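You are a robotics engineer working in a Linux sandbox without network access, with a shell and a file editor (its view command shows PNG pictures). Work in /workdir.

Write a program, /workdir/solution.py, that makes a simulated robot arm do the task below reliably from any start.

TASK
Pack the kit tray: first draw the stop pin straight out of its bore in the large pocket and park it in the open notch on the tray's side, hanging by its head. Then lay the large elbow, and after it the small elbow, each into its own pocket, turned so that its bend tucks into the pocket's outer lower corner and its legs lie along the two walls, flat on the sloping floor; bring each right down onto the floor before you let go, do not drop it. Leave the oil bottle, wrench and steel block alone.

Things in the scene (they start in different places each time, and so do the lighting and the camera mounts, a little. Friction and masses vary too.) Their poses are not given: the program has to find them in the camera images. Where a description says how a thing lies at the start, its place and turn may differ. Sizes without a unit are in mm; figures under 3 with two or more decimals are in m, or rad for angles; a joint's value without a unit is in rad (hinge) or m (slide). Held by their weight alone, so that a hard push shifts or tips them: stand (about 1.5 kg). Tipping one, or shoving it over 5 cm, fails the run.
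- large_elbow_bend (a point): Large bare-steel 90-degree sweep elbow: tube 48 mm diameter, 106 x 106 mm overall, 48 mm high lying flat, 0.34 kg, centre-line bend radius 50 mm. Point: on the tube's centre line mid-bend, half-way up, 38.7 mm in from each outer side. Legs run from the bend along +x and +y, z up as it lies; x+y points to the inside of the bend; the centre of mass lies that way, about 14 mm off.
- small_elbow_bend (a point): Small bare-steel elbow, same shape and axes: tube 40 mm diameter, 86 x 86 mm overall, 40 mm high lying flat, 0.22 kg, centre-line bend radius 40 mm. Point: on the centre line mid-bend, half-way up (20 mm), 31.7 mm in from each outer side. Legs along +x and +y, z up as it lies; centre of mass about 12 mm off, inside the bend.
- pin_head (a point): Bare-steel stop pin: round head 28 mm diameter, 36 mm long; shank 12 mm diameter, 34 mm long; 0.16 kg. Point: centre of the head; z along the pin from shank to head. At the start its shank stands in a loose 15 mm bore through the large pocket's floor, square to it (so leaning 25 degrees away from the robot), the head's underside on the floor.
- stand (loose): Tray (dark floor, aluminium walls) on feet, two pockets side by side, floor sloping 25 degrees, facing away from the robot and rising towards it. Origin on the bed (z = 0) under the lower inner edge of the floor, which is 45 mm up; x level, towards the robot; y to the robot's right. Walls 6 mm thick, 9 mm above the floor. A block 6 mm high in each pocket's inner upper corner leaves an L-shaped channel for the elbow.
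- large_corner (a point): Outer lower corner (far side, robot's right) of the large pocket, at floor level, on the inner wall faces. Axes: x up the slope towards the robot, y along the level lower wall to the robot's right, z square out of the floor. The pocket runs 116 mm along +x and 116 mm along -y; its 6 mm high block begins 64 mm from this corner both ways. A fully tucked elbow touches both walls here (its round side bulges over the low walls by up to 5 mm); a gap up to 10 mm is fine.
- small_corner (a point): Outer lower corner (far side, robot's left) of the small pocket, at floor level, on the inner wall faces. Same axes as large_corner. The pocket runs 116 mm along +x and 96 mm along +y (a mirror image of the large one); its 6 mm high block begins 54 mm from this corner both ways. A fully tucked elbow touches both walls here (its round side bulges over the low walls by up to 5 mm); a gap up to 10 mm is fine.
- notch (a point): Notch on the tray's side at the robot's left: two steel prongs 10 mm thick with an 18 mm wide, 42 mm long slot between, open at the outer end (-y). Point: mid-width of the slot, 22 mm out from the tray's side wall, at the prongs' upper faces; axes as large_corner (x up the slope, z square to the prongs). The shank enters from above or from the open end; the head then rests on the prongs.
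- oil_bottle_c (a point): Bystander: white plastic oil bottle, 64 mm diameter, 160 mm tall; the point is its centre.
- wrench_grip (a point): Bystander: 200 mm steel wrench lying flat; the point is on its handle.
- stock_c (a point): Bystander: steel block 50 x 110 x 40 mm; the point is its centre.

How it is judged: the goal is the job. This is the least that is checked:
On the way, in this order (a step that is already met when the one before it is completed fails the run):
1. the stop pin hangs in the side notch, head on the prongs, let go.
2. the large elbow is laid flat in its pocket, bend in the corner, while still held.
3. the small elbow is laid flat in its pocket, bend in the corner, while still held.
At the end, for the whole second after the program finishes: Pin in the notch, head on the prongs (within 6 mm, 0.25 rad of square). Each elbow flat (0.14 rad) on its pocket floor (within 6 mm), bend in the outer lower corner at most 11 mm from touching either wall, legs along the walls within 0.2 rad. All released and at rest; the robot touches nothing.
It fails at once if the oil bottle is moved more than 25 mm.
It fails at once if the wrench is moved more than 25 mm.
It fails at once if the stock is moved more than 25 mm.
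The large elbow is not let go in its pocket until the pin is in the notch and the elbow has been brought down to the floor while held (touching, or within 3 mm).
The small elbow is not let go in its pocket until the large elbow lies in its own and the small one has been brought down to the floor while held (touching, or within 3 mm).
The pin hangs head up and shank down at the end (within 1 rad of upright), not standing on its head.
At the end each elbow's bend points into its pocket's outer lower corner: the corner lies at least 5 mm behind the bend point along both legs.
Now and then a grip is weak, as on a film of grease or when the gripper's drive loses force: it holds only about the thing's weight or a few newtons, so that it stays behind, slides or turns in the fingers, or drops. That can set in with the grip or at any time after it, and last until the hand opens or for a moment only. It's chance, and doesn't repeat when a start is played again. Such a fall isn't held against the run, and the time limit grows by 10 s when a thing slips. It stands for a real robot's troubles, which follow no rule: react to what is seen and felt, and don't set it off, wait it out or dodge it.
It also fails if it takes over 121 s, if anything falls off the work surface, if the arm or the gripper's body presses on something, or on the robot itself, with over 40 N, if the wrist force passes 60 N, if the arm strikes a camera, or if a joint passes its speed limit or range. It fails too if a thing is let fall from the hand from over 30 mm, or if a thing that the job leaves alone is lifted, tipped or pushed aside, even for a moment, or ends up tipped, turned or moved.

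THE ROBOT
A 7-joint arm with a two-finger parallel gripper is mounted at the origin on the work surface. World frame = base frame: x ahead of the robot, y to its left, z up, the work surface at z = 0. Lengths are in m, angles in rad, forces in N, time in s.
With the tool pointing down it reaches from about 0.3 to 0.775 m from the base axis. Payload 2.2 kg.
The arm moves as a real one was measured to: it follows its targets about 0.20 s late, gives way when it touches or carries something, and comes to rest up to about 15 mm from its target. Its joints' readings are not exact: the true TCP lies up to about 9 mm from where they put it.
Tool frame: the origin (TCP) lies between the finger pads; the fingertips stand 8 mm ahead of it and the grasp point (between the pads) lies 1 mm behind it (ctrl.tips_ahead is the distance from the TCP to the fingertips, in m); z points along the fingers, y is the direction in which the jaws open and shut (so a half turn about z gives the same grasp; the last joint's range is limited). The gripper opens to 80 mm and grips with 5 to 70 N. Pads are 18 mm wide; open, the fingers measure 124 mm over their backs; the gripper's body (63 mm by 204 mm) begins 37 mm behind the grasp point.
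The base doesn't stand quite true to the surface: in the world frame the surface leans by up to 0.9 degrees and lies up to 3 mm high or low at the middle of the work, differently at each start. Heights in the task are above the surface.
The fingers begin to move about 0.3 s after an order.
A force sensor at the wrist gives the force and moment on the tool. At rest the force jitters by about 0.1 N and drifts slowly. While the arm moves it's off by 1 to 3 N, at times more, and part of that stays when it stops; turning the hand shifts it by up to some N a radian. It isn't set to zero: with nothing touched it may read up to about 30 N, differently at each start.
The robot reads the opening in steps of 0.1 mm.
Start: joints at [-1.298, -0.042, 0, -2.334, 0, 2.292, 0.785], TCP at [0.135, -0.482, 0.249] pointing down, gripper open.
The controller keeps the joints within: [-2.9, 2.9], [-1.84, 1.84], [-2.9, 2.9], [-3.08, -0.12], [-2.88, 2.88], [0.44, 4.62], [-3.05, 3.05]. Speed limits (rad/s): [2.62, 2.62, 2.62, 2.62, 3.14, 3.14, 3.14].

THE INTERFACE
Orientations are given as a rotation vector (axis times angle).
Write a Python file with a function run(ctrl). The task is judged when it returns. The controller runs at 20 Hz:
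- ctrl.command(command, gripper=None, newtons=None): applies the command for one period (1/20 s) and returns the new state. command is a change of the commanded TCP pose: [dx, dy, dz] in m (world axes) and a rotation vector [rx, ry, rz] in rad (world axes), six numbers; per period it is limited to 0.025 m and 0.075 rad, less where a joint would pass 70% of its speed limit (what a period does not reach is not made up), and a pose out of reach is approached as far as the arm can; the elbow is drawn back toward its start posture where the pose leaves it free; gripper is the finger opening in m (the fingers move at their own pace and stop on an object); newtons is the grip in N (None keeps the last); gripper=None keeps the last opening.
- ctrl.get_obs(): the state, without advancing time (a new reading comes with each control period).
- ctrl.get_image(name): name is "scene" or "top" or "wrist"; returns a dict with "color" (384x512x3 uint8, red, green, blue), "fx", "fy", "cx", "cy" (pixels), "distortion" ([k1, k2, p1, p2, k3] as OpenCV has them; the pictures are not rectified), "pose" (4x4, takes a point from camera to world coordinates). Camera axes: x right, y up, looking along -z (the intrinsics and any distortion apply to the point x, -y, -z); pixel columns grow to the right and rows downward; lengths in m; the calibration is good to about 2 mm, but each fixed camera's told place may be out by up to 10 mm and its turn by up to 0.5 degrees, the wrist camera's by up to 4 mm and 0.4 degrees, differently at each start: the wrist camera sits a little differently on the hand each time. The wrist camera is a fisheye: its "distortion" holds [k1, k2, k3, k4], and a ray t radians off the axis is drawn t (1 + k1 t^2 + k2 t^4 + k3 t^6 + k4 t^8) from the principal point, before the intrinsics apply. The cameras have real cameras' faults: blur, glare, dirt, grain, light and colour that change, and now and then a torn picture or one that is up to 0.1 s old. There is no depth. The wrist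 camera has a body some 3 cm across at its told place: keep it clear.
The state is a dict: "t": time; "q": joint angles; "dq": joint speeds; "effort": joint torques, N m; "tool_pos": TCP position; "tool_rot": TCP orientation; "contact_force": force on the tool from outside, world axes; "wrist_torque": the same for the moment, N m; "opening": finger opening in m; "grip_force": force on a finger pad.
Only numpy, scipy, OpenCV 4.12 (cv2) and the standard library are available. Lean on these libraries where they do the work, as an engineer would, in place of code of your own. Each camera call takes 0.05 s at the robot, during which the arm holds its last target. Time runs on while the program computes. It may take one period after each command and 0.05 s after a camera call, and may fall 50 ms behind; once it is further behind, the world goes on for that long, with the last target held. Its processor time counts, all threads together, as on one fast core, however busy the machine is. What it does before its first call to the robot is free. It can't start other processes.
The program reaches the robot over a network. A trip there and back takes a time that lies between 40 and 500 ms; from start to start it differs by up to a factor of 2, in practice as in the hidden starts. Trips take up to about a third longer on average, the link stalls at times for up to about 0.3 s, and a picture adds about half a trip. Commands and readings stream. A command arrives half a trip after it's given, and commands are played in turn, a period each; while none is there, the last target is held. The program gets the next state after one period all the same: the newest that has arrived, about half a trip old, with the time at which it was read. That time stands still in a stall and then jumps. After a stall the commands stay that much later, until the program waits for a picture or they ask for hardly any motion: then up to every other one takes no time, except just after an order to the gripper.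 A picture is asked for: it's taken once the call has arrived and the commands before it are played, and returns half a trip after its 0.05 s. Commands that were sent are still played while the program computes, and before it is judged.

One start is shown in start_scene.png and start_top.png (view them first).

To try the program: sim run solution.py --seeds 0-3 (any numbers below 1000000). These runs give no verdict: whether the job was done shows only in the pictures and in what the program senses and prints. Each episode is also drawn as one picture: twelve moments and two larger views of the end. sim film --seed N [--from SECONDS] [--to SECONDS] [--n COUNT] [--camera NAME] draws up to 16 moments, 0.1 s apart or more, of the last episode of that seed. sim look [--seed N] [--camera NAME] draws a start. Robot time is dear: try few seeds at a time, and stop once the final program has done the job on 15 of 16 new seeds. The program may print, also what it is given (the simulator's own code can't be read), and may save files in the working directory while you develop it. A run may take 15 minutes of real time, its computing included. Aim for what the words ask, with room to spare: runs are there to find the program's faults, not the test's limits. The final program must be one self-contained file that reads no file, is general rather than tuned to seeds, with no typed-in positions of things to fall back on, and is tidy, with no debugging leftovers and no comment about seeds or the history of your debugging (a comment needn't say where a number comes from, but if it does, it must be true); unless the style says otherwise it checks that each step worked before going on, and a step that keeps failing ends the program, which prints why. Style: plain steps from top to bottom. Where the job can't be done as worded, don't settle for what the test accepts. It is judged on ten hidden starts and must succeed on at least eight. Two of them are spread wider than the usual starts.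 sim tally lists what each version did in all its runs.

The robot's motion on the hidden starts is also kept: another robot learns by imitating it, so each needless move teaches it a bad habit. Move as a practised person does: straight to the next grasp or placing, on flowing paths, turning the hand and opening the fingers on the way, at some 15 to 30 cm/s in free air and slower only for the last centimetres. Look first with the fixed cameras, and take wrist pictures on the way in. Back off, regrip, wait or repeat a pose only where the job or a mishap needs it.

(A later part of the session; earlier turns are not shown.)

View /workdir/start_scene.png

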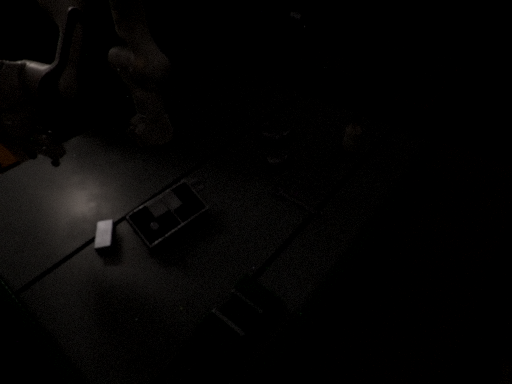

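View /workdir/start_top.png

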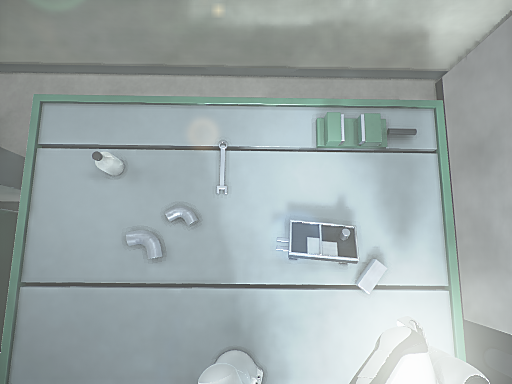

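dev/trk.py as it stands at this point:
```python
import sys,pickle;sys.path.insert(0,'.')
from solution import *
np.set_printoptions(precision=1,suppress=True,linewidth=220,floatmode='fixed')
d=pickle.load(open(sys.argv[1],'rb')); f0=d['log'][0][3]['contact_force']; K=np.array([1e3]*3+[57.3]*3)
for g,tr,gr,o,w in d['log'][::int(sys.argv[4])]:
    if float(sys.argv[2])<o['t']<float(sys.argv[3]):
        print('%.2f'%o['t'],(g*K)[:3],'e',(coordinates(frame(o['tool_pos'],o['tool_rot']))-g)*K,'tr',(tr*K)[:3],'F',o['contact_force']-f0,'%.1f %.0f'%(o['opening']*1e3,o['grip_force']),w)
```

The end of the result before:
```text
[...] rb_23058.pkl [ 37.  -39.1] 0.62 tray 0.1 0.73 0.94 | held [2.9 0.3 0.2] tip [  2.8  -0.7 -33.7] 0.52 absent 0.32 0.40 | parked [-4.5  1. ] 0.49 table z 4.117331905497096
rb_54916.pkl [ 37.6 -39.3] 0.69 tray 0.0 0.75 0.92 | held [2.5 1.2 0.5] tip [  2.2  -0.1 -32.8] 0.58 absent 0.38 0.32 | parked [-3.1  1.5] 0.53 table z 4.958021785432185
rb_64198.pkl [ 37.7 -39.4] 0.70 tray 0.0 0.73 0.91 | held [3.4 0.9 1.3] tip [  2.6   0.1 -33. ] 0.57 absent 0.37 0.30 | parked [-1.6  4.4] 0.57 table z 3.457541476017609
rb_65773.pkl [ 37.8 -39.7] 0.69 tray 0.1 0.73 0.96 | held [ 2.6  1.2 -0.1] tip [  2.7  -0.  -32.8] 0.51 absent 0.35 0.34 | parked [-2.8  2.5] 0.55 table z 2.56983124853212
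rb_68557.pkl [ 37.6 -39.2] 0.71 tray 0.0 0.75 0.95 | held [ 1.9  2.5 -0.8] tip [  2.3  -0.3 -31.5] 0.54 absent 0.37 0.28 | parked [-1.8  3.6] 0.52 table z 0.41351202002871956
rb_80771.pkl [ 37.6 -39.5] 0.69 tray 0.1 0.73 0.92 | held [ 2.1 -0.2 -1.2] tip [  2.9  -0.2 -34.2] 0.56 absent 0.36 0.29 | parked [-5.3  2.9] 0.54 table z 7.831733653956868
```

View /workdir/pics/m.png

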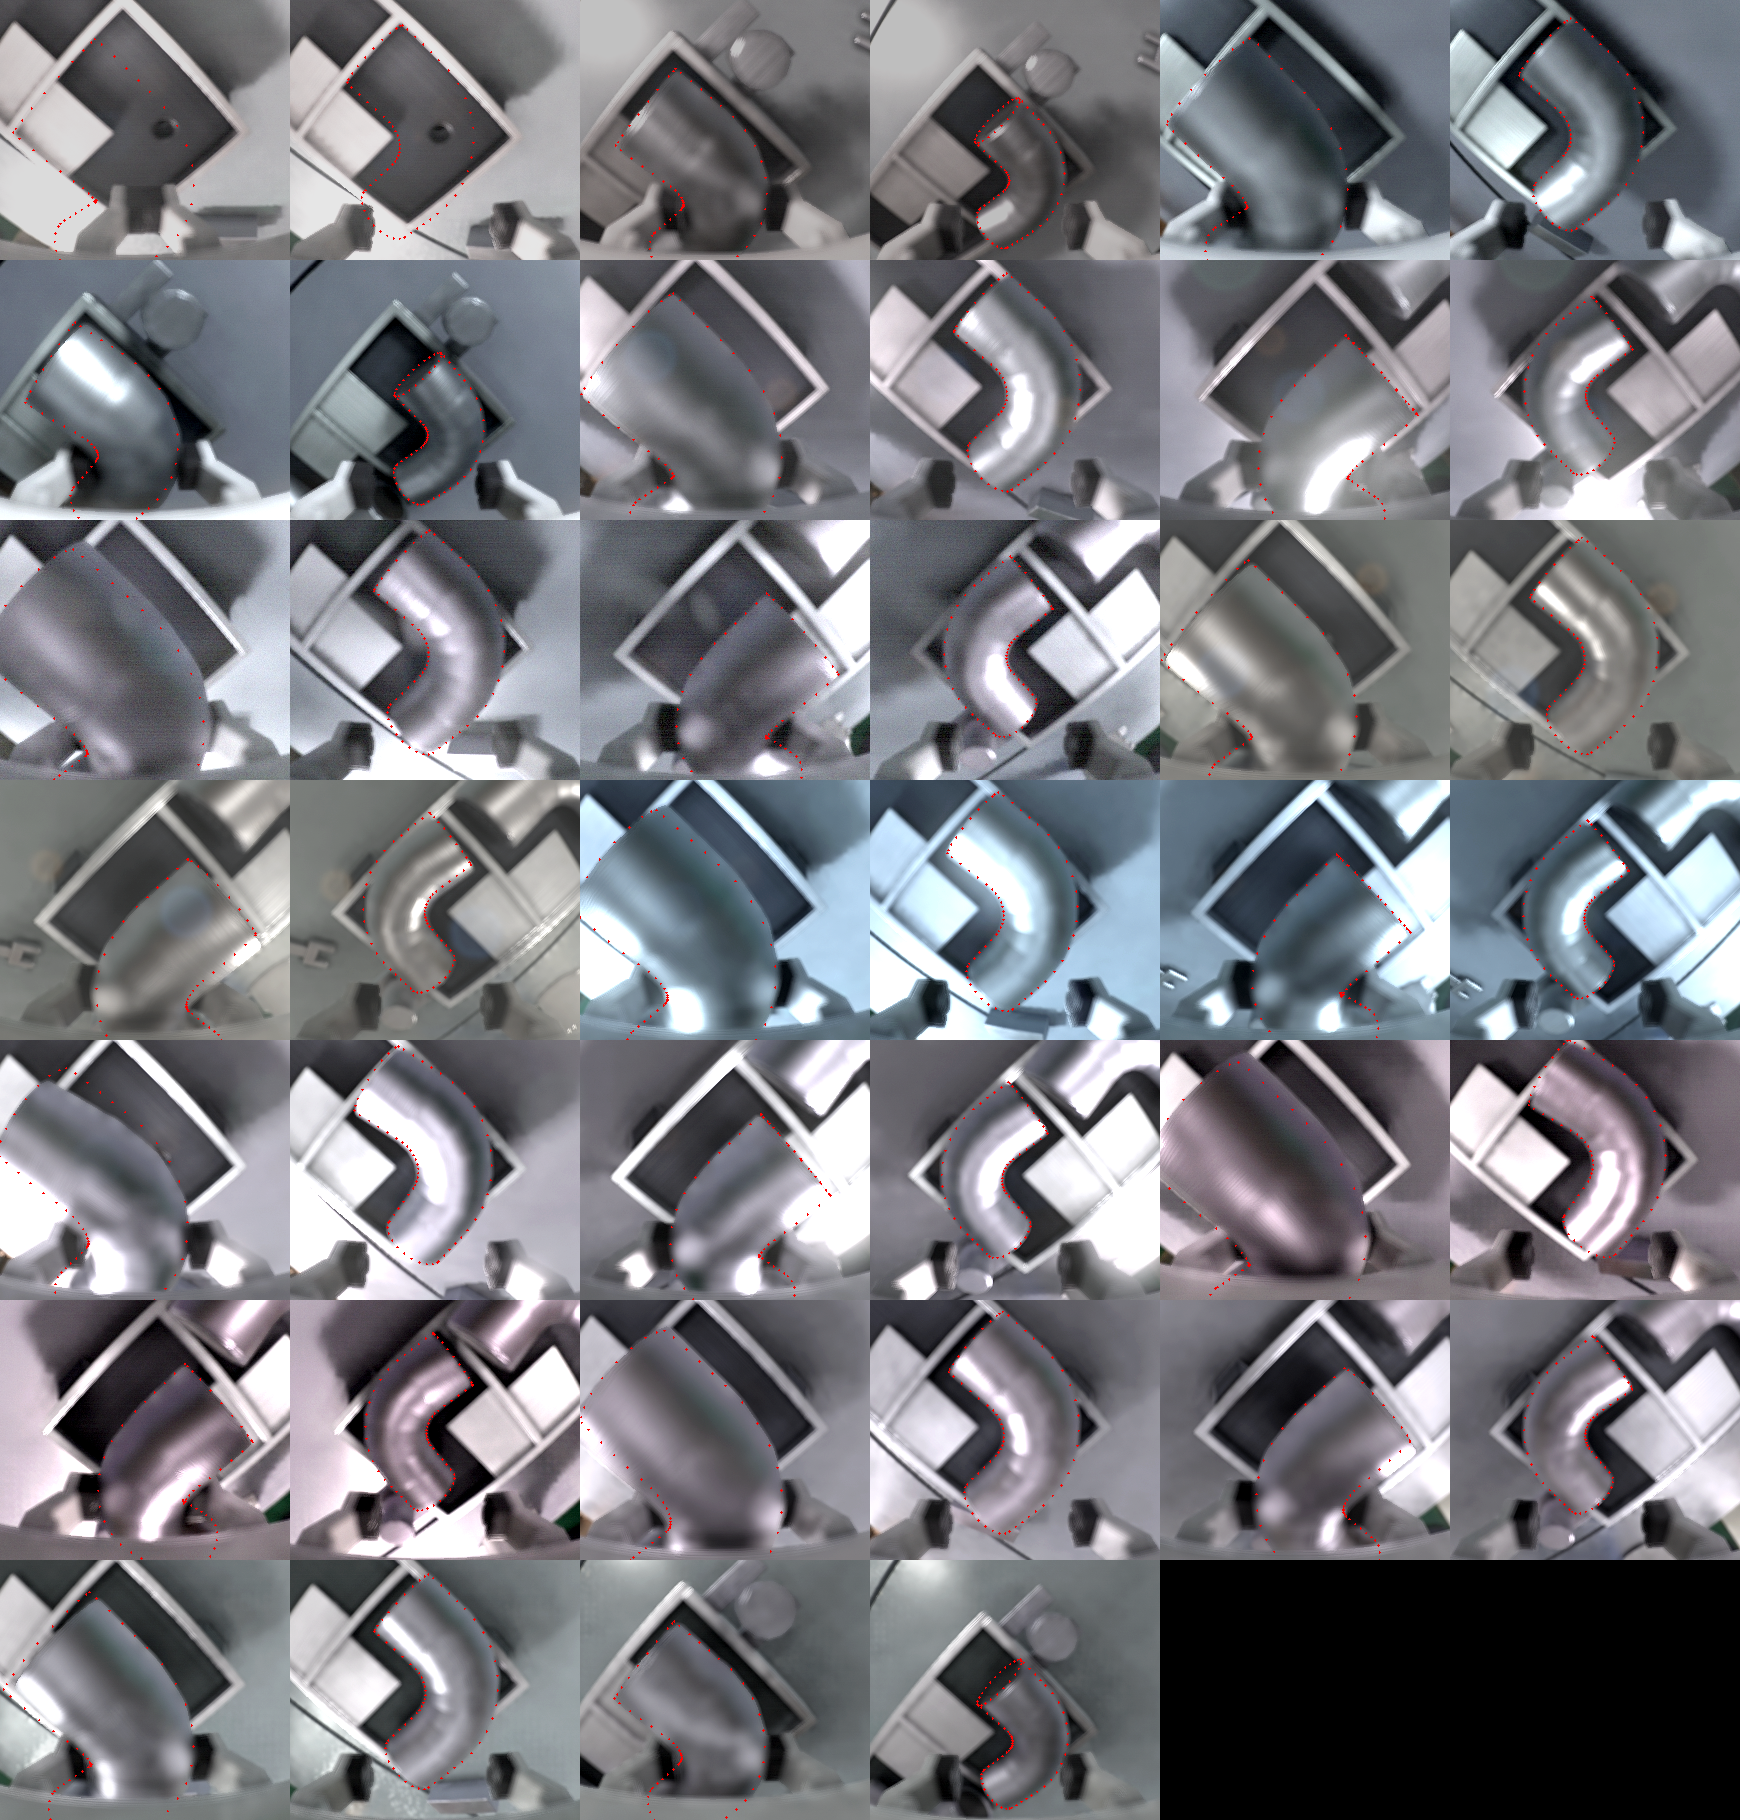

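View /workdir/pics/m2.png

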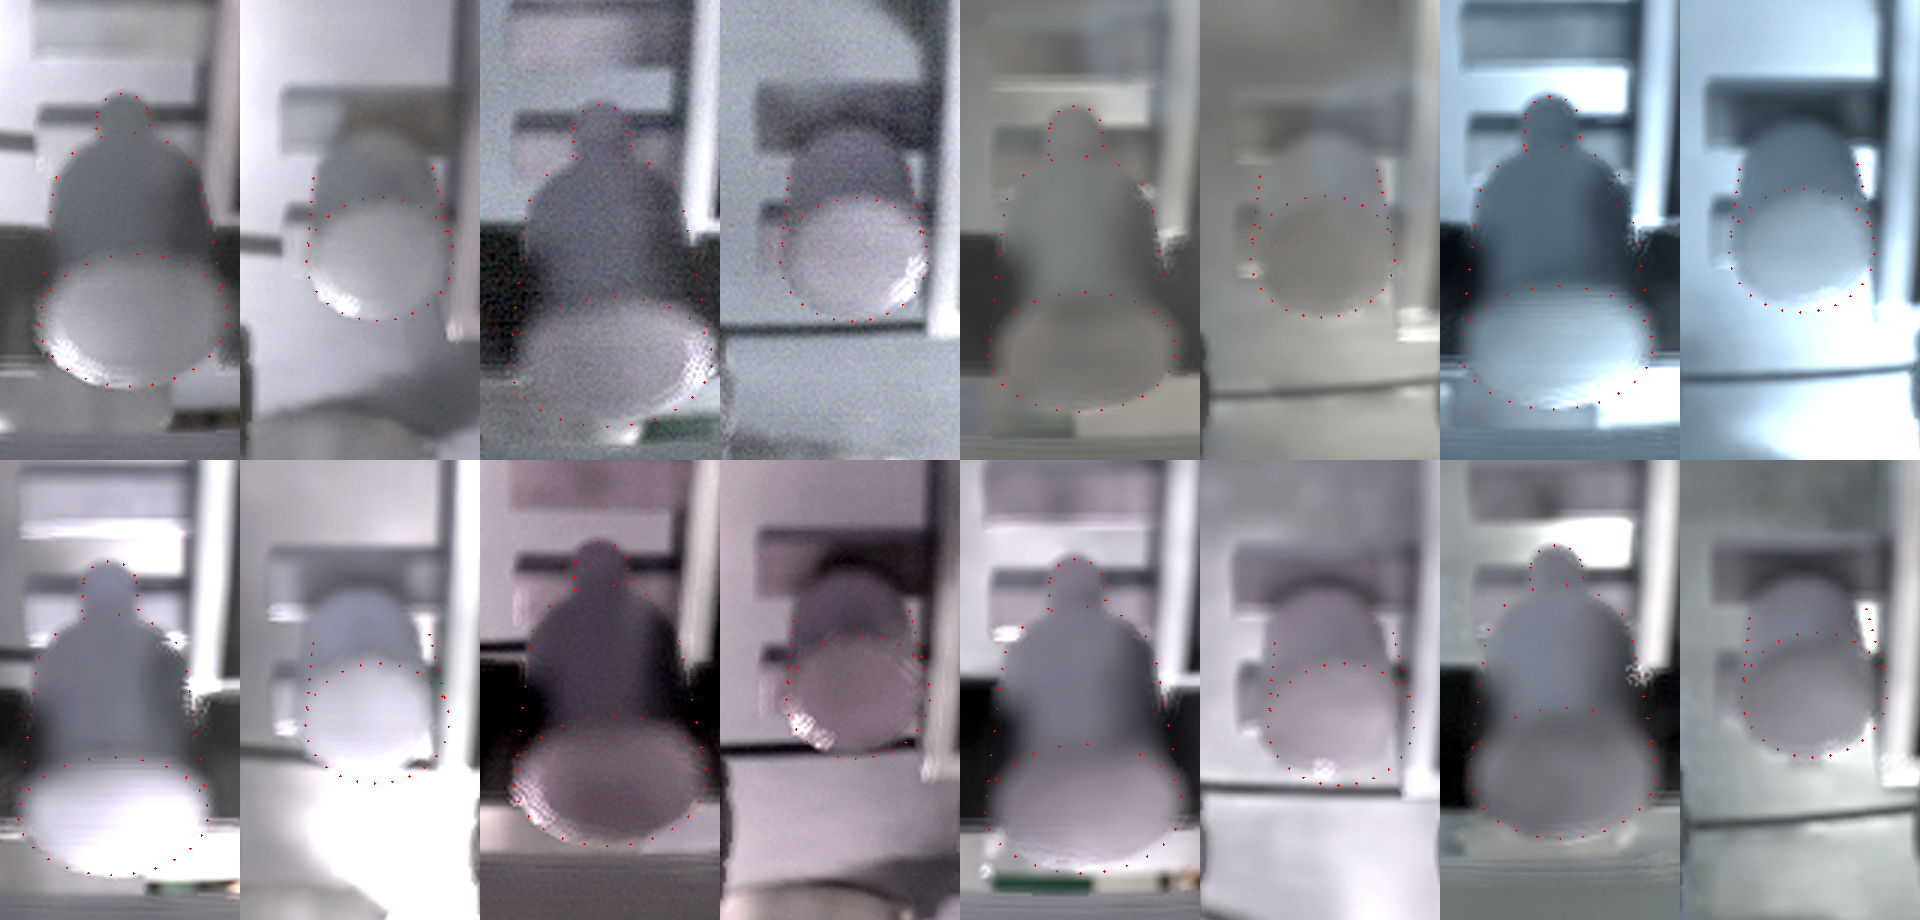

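```bash
cd /workdir; cat > dev/grip.py <<'E'
import sys,pickle,numpy as np
for f in sys.argv[1:]:
    L=pickle.load(open(f,'rb'))['log'];seg=[];print(f)
    for g,tr,gr,o,w in L+[(0,0,1,0,0)]:
        if gr==0: 
            if seg or (o['grip_force']>3): seg.append(o)
        elif seg:
            print('  t=%.1f'%seg[0]['t'],' '.join('%.1f/%.0f'%(o['opening']*1e3,o['grip_force']) for o in seg[::max(1,len(seg)//14)]));seg=[]
E
python3 dev/grip.py data/rb*.pkl; python3 dev/trk.py data/rb_65773.pkl 35.8 37.7 1
```

```text
data/rb_13354.pkl
  t=6.9 27.3/35 27.3/35 27.3/35 27.3/35 27.3/35 27.3/35 27.3/35 27.3/35 27.3/35 27.3/35 27.3/35 27.3/35 27.3/35 27.3/35 27.3/35
  t=19.5 48.6/25 48.1/52 48.1/52 48.1/51 48.1/51 48.1/51 48.1/51 48.1/51 48.1/51 48.1/51 48.1/51 48.1/51 48.1/51 48.1/51 48.1/51 48.1/51
  t=33.8 41.2/44 41.0/45 41.0/45 41.0/45 41.0/45 41.0/45 41.0/45 41.0/45 41.0/45 41.0/45 41.0/45 41.0/45 41.0/45 41.0/45 41.0/45
data/rb_20770.pkl
  t=5.8 27.3/35 27.3/35 27.3/35 27.3/35 27.3/35 27.3/35 27.3/35 27.3/35 27.3/35 27.3/35 27.3/35 27.3/35 27.3/35 27.3/35 27.3/35 27.3/35
  t=18.9 50.2/4 47.4/46 47.4/46 47.4/46 47.4/46 47.4/46 47.4/46 47.4/46 47.4/46 47.4/46 47.4/46 47.4/46 47.4/46 47.4/46 47.4/46
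  t=34.6 40.5/46 40.5/46 40.5/46 40.5/46 40.5/46 40.5/46 40.5/46 40.5/46 40.5/46 40.5/46 40.5/46 40.5/46 40.5/46 40.5/46 40.5/46 40.5/46
data/rb_23058.pkl
  t=7.0 27.4/35 27.3/35 27.3/35 27.3/35 27.3/35 27.3/35 27.3/35 27.3/35 27.3/35 27.3/35 27.3/35 27.3/35 27.3/35 27.3/35 27.3/35
  t=19.5 48.2/47 48.2/47 48.2/47 48.2/47 48.2/47 48.2/47 48.2/47 48.2/47 48.2/47 48.2/47 48.2/47 48.2/47 48.2/47 48.2/47 48.2/47
  t=33.3 62.0/4 43.9/0 40.0/45 40.0/45 40.0/45 40.0/45 40.0/45 40.0/45 40.0/45 40.0/45 40.0/45 40.0/46 40.0/46 40.0/46 40.0/48
data/rb_54916.pkl
  t=7.0 27.3/35 27.3/35 27.3/35 27.3/35 27.3/35 27.3/35 27.3/35 27.3/35 27.3/35 27.3/35 27.3/35 27.3/35 27.3/35 27.3/35 27.3/35
  t=20.3 49.1/46 49.1/46 49.1/46 49.1/46 49.1/46 49.1/46 49.1/46 49.1/46 49.1/46 49.1/46 49.1/46 49.1/46 49.1/46 49.1/46 49.1/46 49.1/46
  t=36.0 41.0/44 40.9/46 40.9/46 40.9/46 40.9/46 40.9/45 40.9/45 40.9/45 40.9/45 40.9/45 40.9/45 40.9/45 40.9/45 40.9/45 40.9/45 40.9/45
data/rb_64198.pkl
  t=6.3 27.4/35 27.3/35 27.3/35 27.3/35 27.3/35 27.3/35 27.3/35 27.3/35 27.3/35 27.3/35 27.3/35 27.3/35 27.3/35 27.3/35 27.3/35 27.3/35
  t=18.5 51.3/37 50.6/43 50.6/43 50.6/43 50.6/43 50.6/43 50.6/43 50.6/43 50.6/43 50.6/43 50.6/43 50.6/43 50.6/43 50.6/43 50.6/43 48.9/46
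  t=32.2 40.5/46 40.5/46 40.5/46 40.5/46 40.5/46 40.5/46 40.5/46 40.5/46 40.5/46 40.5/46 40.5/46 40.5/46 40.5/46 40.5/46 40.5/46
data/rb_65773.pkl
  t=6.3 27.3/35 27.3/35 27.3/35 27.3/35 27.3/35 27.3/35 27.3/35 27.3/35 27.3/35 27.3/35 27.3/35 27.3/35 27.3/35 27.3/35 27.3/35 27.3/35
  t=19.6 47.2/45 47.2/45 47.2/46 47.2/46 47.2/46 47.2/46 47.2/46 47.2/46 47.2/46 47.2/46 47.2/46 47.2/46 47.2/46 47.2/46 47.2/45
  t=35.9 41.3/8 40.5/45 40.5/45 40.5/45 40.8/24 41.0/15 41.0/14 41.0/14 41.0/14 41.0/14 41.0/14 41.0/14 41.0/14 41.0/14 41.0/14 41.0/14 41.0/14 41.0/14 41.0/14 40.9/14 40.8/14 35.6/0 25.6/0 15.7/0 6.3/0 2.2/0 0.8/0
  t=44.0 41.3/9 40.6/46 40.6/46 40.6/46 40.6/46 40.6/46 40.6/46 40.6/46 40.6/46 40.6/46 40.6/46 40.6/46 40.6/46 40.6/46 40.6/46 40.6/46
data/rb_68557.pkl
  t=6.2 27.3/35 27.3/35 27.3/35 27.3/35 27.3/35 27.3/35 27.3/35 27.3/35 27.3/35 27.3/35 27.3/35 27.3/35 27.3/35 27.3/35 27.3/35 27.3/35
  t=19.1 49.4/8 48.3/46 48.3/46 48.3/46 48.3/46 48.3/46 48.3/47 48.3/47 48.3/47 48.3/47 48.3/47 48.3/47 48.3/47 48.3/47 48.3/47 48.3/47
  t=34.4 41.4/15 40.8/45 40.8/45 40.8/45 40.8/45 40.8/45 40.8/45 40.8/45 40.8/45 40.8/45 40.8/45 40.8/45 40.8/45 40.8/45 40.8/45 40.8/45
data/rb_80771.pkl
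  t=6.4 27.7/6 27.3/33 27.3/33 27.3/33 27.3/33 27.3/33 27.3/33 27.3/33 27.3/33 27.3/33 27.3/33 27.3/33 27.3/33 27.3/33 27.3/33
  t=19.4 48.7/47 48.7/47 48.7/47 48.7/47 48.7/47 48.7/47 48.7/47 48.7/47 48.7/47 48.7/47 48.7/47 48.7/47 48.7/47 48.7/47
  t=34.3 40.8/45 40.8/45 40.8/45 40.8/45 40.8/45 40.8/45 40.8/45 40.8/45 40.8/45 40.8/45 40.8/45 40.8/45 40.8/45 40.8/45 40.8/45
35.81 [515.6 140.5  25.8] e [-0.4  0.4 -2.1 -0.1  0.1  0.2] tr [0.4 1.1 1.1] F [-0.2 -0.8 -0.1] 46.3 0 wait<close_on
35.86 [515.6 140.5  25.8] e [-0.4  0.4 -2.1 -0.1  0.1  0.2] tr [0.4 1.1 1.1] F [-0.7  1.3 -0.4] 41.3 8 wait<close_on
35.91 [515.6 140.5  25.8] e [-0.4  0.4 -2.1 -0.1  0.1  0.2] tr [0.4 1.1 1.1] F [-0.4 -0.4 -0.3] 40.5 45 wait<close_on
35.96 [515.6 140.5  25.8] e [-0.4  0.4 -2.1 -0.1  0.1  0.2] tr [0.4 1.1 1.1] F [-0.5 -0.5 -0.1] 40.5 45 wait<close_on
36.01 [515.6 140.5  25.8] e [-0.4  0.4 -2.1 -0.1  0.1  0.2] tr [0.4 1.1 1.1] F [-0.3 -0.8 -0.2] 40.5 45 wait<close_on
36.06 [515.6 140.5  25.8] e [-0.4  0.4 -2.1 -0.1  0.1  0.2] tr [0.4 1.1 1.2] F [-0.5 -0.6 -0.4] 40.8 24 wait<look
36.11 [515.6 140.5  25.8] e [-0.4  0.4 -2.1 -0.1  0.1  0.2] tr [0.5 1.1 1.3] F [-0.5 -0.7 -0.3] 41.0 15 wait<look
36.16 [515.6 140.5  25.8] e [-0.4  0.4 -2.1 -0.1  0.1  0.2] tr [0.5 1.0 1.4] F [-0.7 -0.5 -0.2] 41.0 14 wait<look
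36.63 [515.6 140.5  27.1] e [-0.0  0.5 -2.7 -0.1 -0.0  0.2] tr [0.5 1.0 1.4] F [-0.5 -1.0 -1.6] 41.0 14 move<lay_elbow
36.68 [515.6 140.5  29.6] e [ 0.0  0.5 -5.1 -0.1 -0.0  0.2] tr [0.5 1.0 1.5] F [-0.5 -1.0 -1.5] 41.0 14 move<lay_elbow
36.73 [515.6 140.5  33.3] e [ 0.0  0.5 -8.8 -0.1 -0.0  0.2] tr [0.5 1.0 1.5] F [-0.3 -0.9 -1.2] 41.0 14 move<lay_elbow
36.78 [515.6 140.5  38.3] e [  0.0   0.5 -13.8  -0.1  -0.0   0.2] tr [0.5 1.0 1.6] F [-0.4 -0.9 -1.5] 41.0 14 move<lay_elbow
36.83 [515.6 140.5  44.6] e [  0.0   0.5 -20.0  -0.1  -0.0   0.2] tr [0.5 1.0 1.6] F [-0.4 -0.8 -1.4] 41.0 14 move<lay_elbow
36.88 [515.6 140.5  52.1] e [  0.1   0.5 -27.5  -0.1  -0.0   0.2] tr [0.5 0.9 1.7] F [-0.5 -0.9 -1.4] 41.0 14 move<lay_elbow
36.93 [515.6 140.2  60.8] e [  0.0   0.8 -36.2  -0.1  -0.0   0.2] tr [0.5 0.9 1.7] F [-0.5 -0.8 -1.5] 41.0 14 move<lay_elbow
36.98 [515.8 134.8  68.0] e [ -0.1   6.2 -43.2  -0.1  -0.5   1.2] tr [0.5 0.9 1.8] F [-0.4 -0.8 -1.7] 41.0 14 move<lay_elbow
37.03 [516.1 127.3  74.3] e [ -0.0  13.8 -48.9  -0.1  -1.2   2.5] tr [0.5 0.9 1.8] F [-0.7 -1.0 -1.5] 41.0 14 move<lay_elbow
37.08 [516.5 118.6  80.5] e [  0.1  22.6 -54.0  -0.1  -2.0   4.0] tr [0.5 0.8 1.9] F [-0.2 -0.7 -2.0] 41.0 14 move<lay_elbow
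37.13 [516.9 108.8  86.8] e [  0.0  32.4 -58.5  -0.1  -2.9   5.8] tr [0.4 0.8 1.8] F [-0.5 -1.1 -2.6] 41.0 14 move<lay_elbow
37.18 [517.3  98.8  92.9] e [ -0.2  42.4 -61.8  -0.2  -3.8   7.5] tr [0.4 0.8 1.8] F [-0.7 -1.3 -2.2] 41.0 14 move<lay_elbow
37.23 [517.7  88.6  98.8] e [ -0.3  52.5 -63.9  -0.2  -4.7   9.3] tr [0.3 0.8 1.9] F [-1.1 -1.3 -1.2] 40.9 14 move<lay_elbow
37.28 [518.1  78.4 104.5] e [ -0.4  62.6 -64.6  -0.3  -5.5  11.0] tr [0.3 0.7 1.8] F [-0.8 -1.5 -0.3] 40.8 14 move<lay_elbow
37.33 [518.5  68.1 110.1] e [ -0.3  72.7 -63.6  -0.3  -6.4  12.6] tr [0.3 0.7 1.7] F [-0.2  0.2  0.4] 35.6 0 move<lay_elbow
37.38 [518.9  57.8 115.6] e [ -0.2  82.3 -61.4  -0.3  -7.1  14.0] tr [0.3 0.7 1.6] F [-0.1 -0.6 -0.4] 25.6 0 move<lay_elbow
37.43 [519.3  49.6 120.0] e [ -0.3  88.5 -57.8  -0.3  -7.4  14.9] tr [0.2 0.6 1.5] F [-1.5 -0.3  0.3] 15.7 0 check_grip<move
37.48 [519.5  43.4 123.3] e [ -0.3  90.6 -53.0  -0.3  -7.5  15.1] tr [0.2 0.6 1.4] F [-0.3  0.4 -0.2] 6.3 0 check_grip<move
37.53 [519.7  39.3 125.5] e [ -0.2  88.3 -47.3  -0.3  -7.3  14.7] tr [0.2 0.6 1.4] F [1.2 1.3 1.6] 2.2 0 check_grip<move
37.58 [519.8  37.2 126.6] e [ -0.1  81.7 -40.9  -0.4  -6.8  13.6] tr [0.2 0.5 1.3] F [-0.3  0.2  0.8] 0.8 0 check_grip<move
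37.63 [519.8  38.2 127.3] e [ -0.1  70.3 -34.6  -0.5  -5.9  12.0] tr [0.2 0.5 1.2] F [-0.6 -0.3  1.1] 0.4 0 move<find_again
37.68 [519.7  40.1 128.7] e [ -0.4  56.9 -29.5  -0.5  -5.0  10.2] tr [0.2 0.5 1.2] F [-1.4 -0.2  1.1] 0.4 0 move<find_again
```

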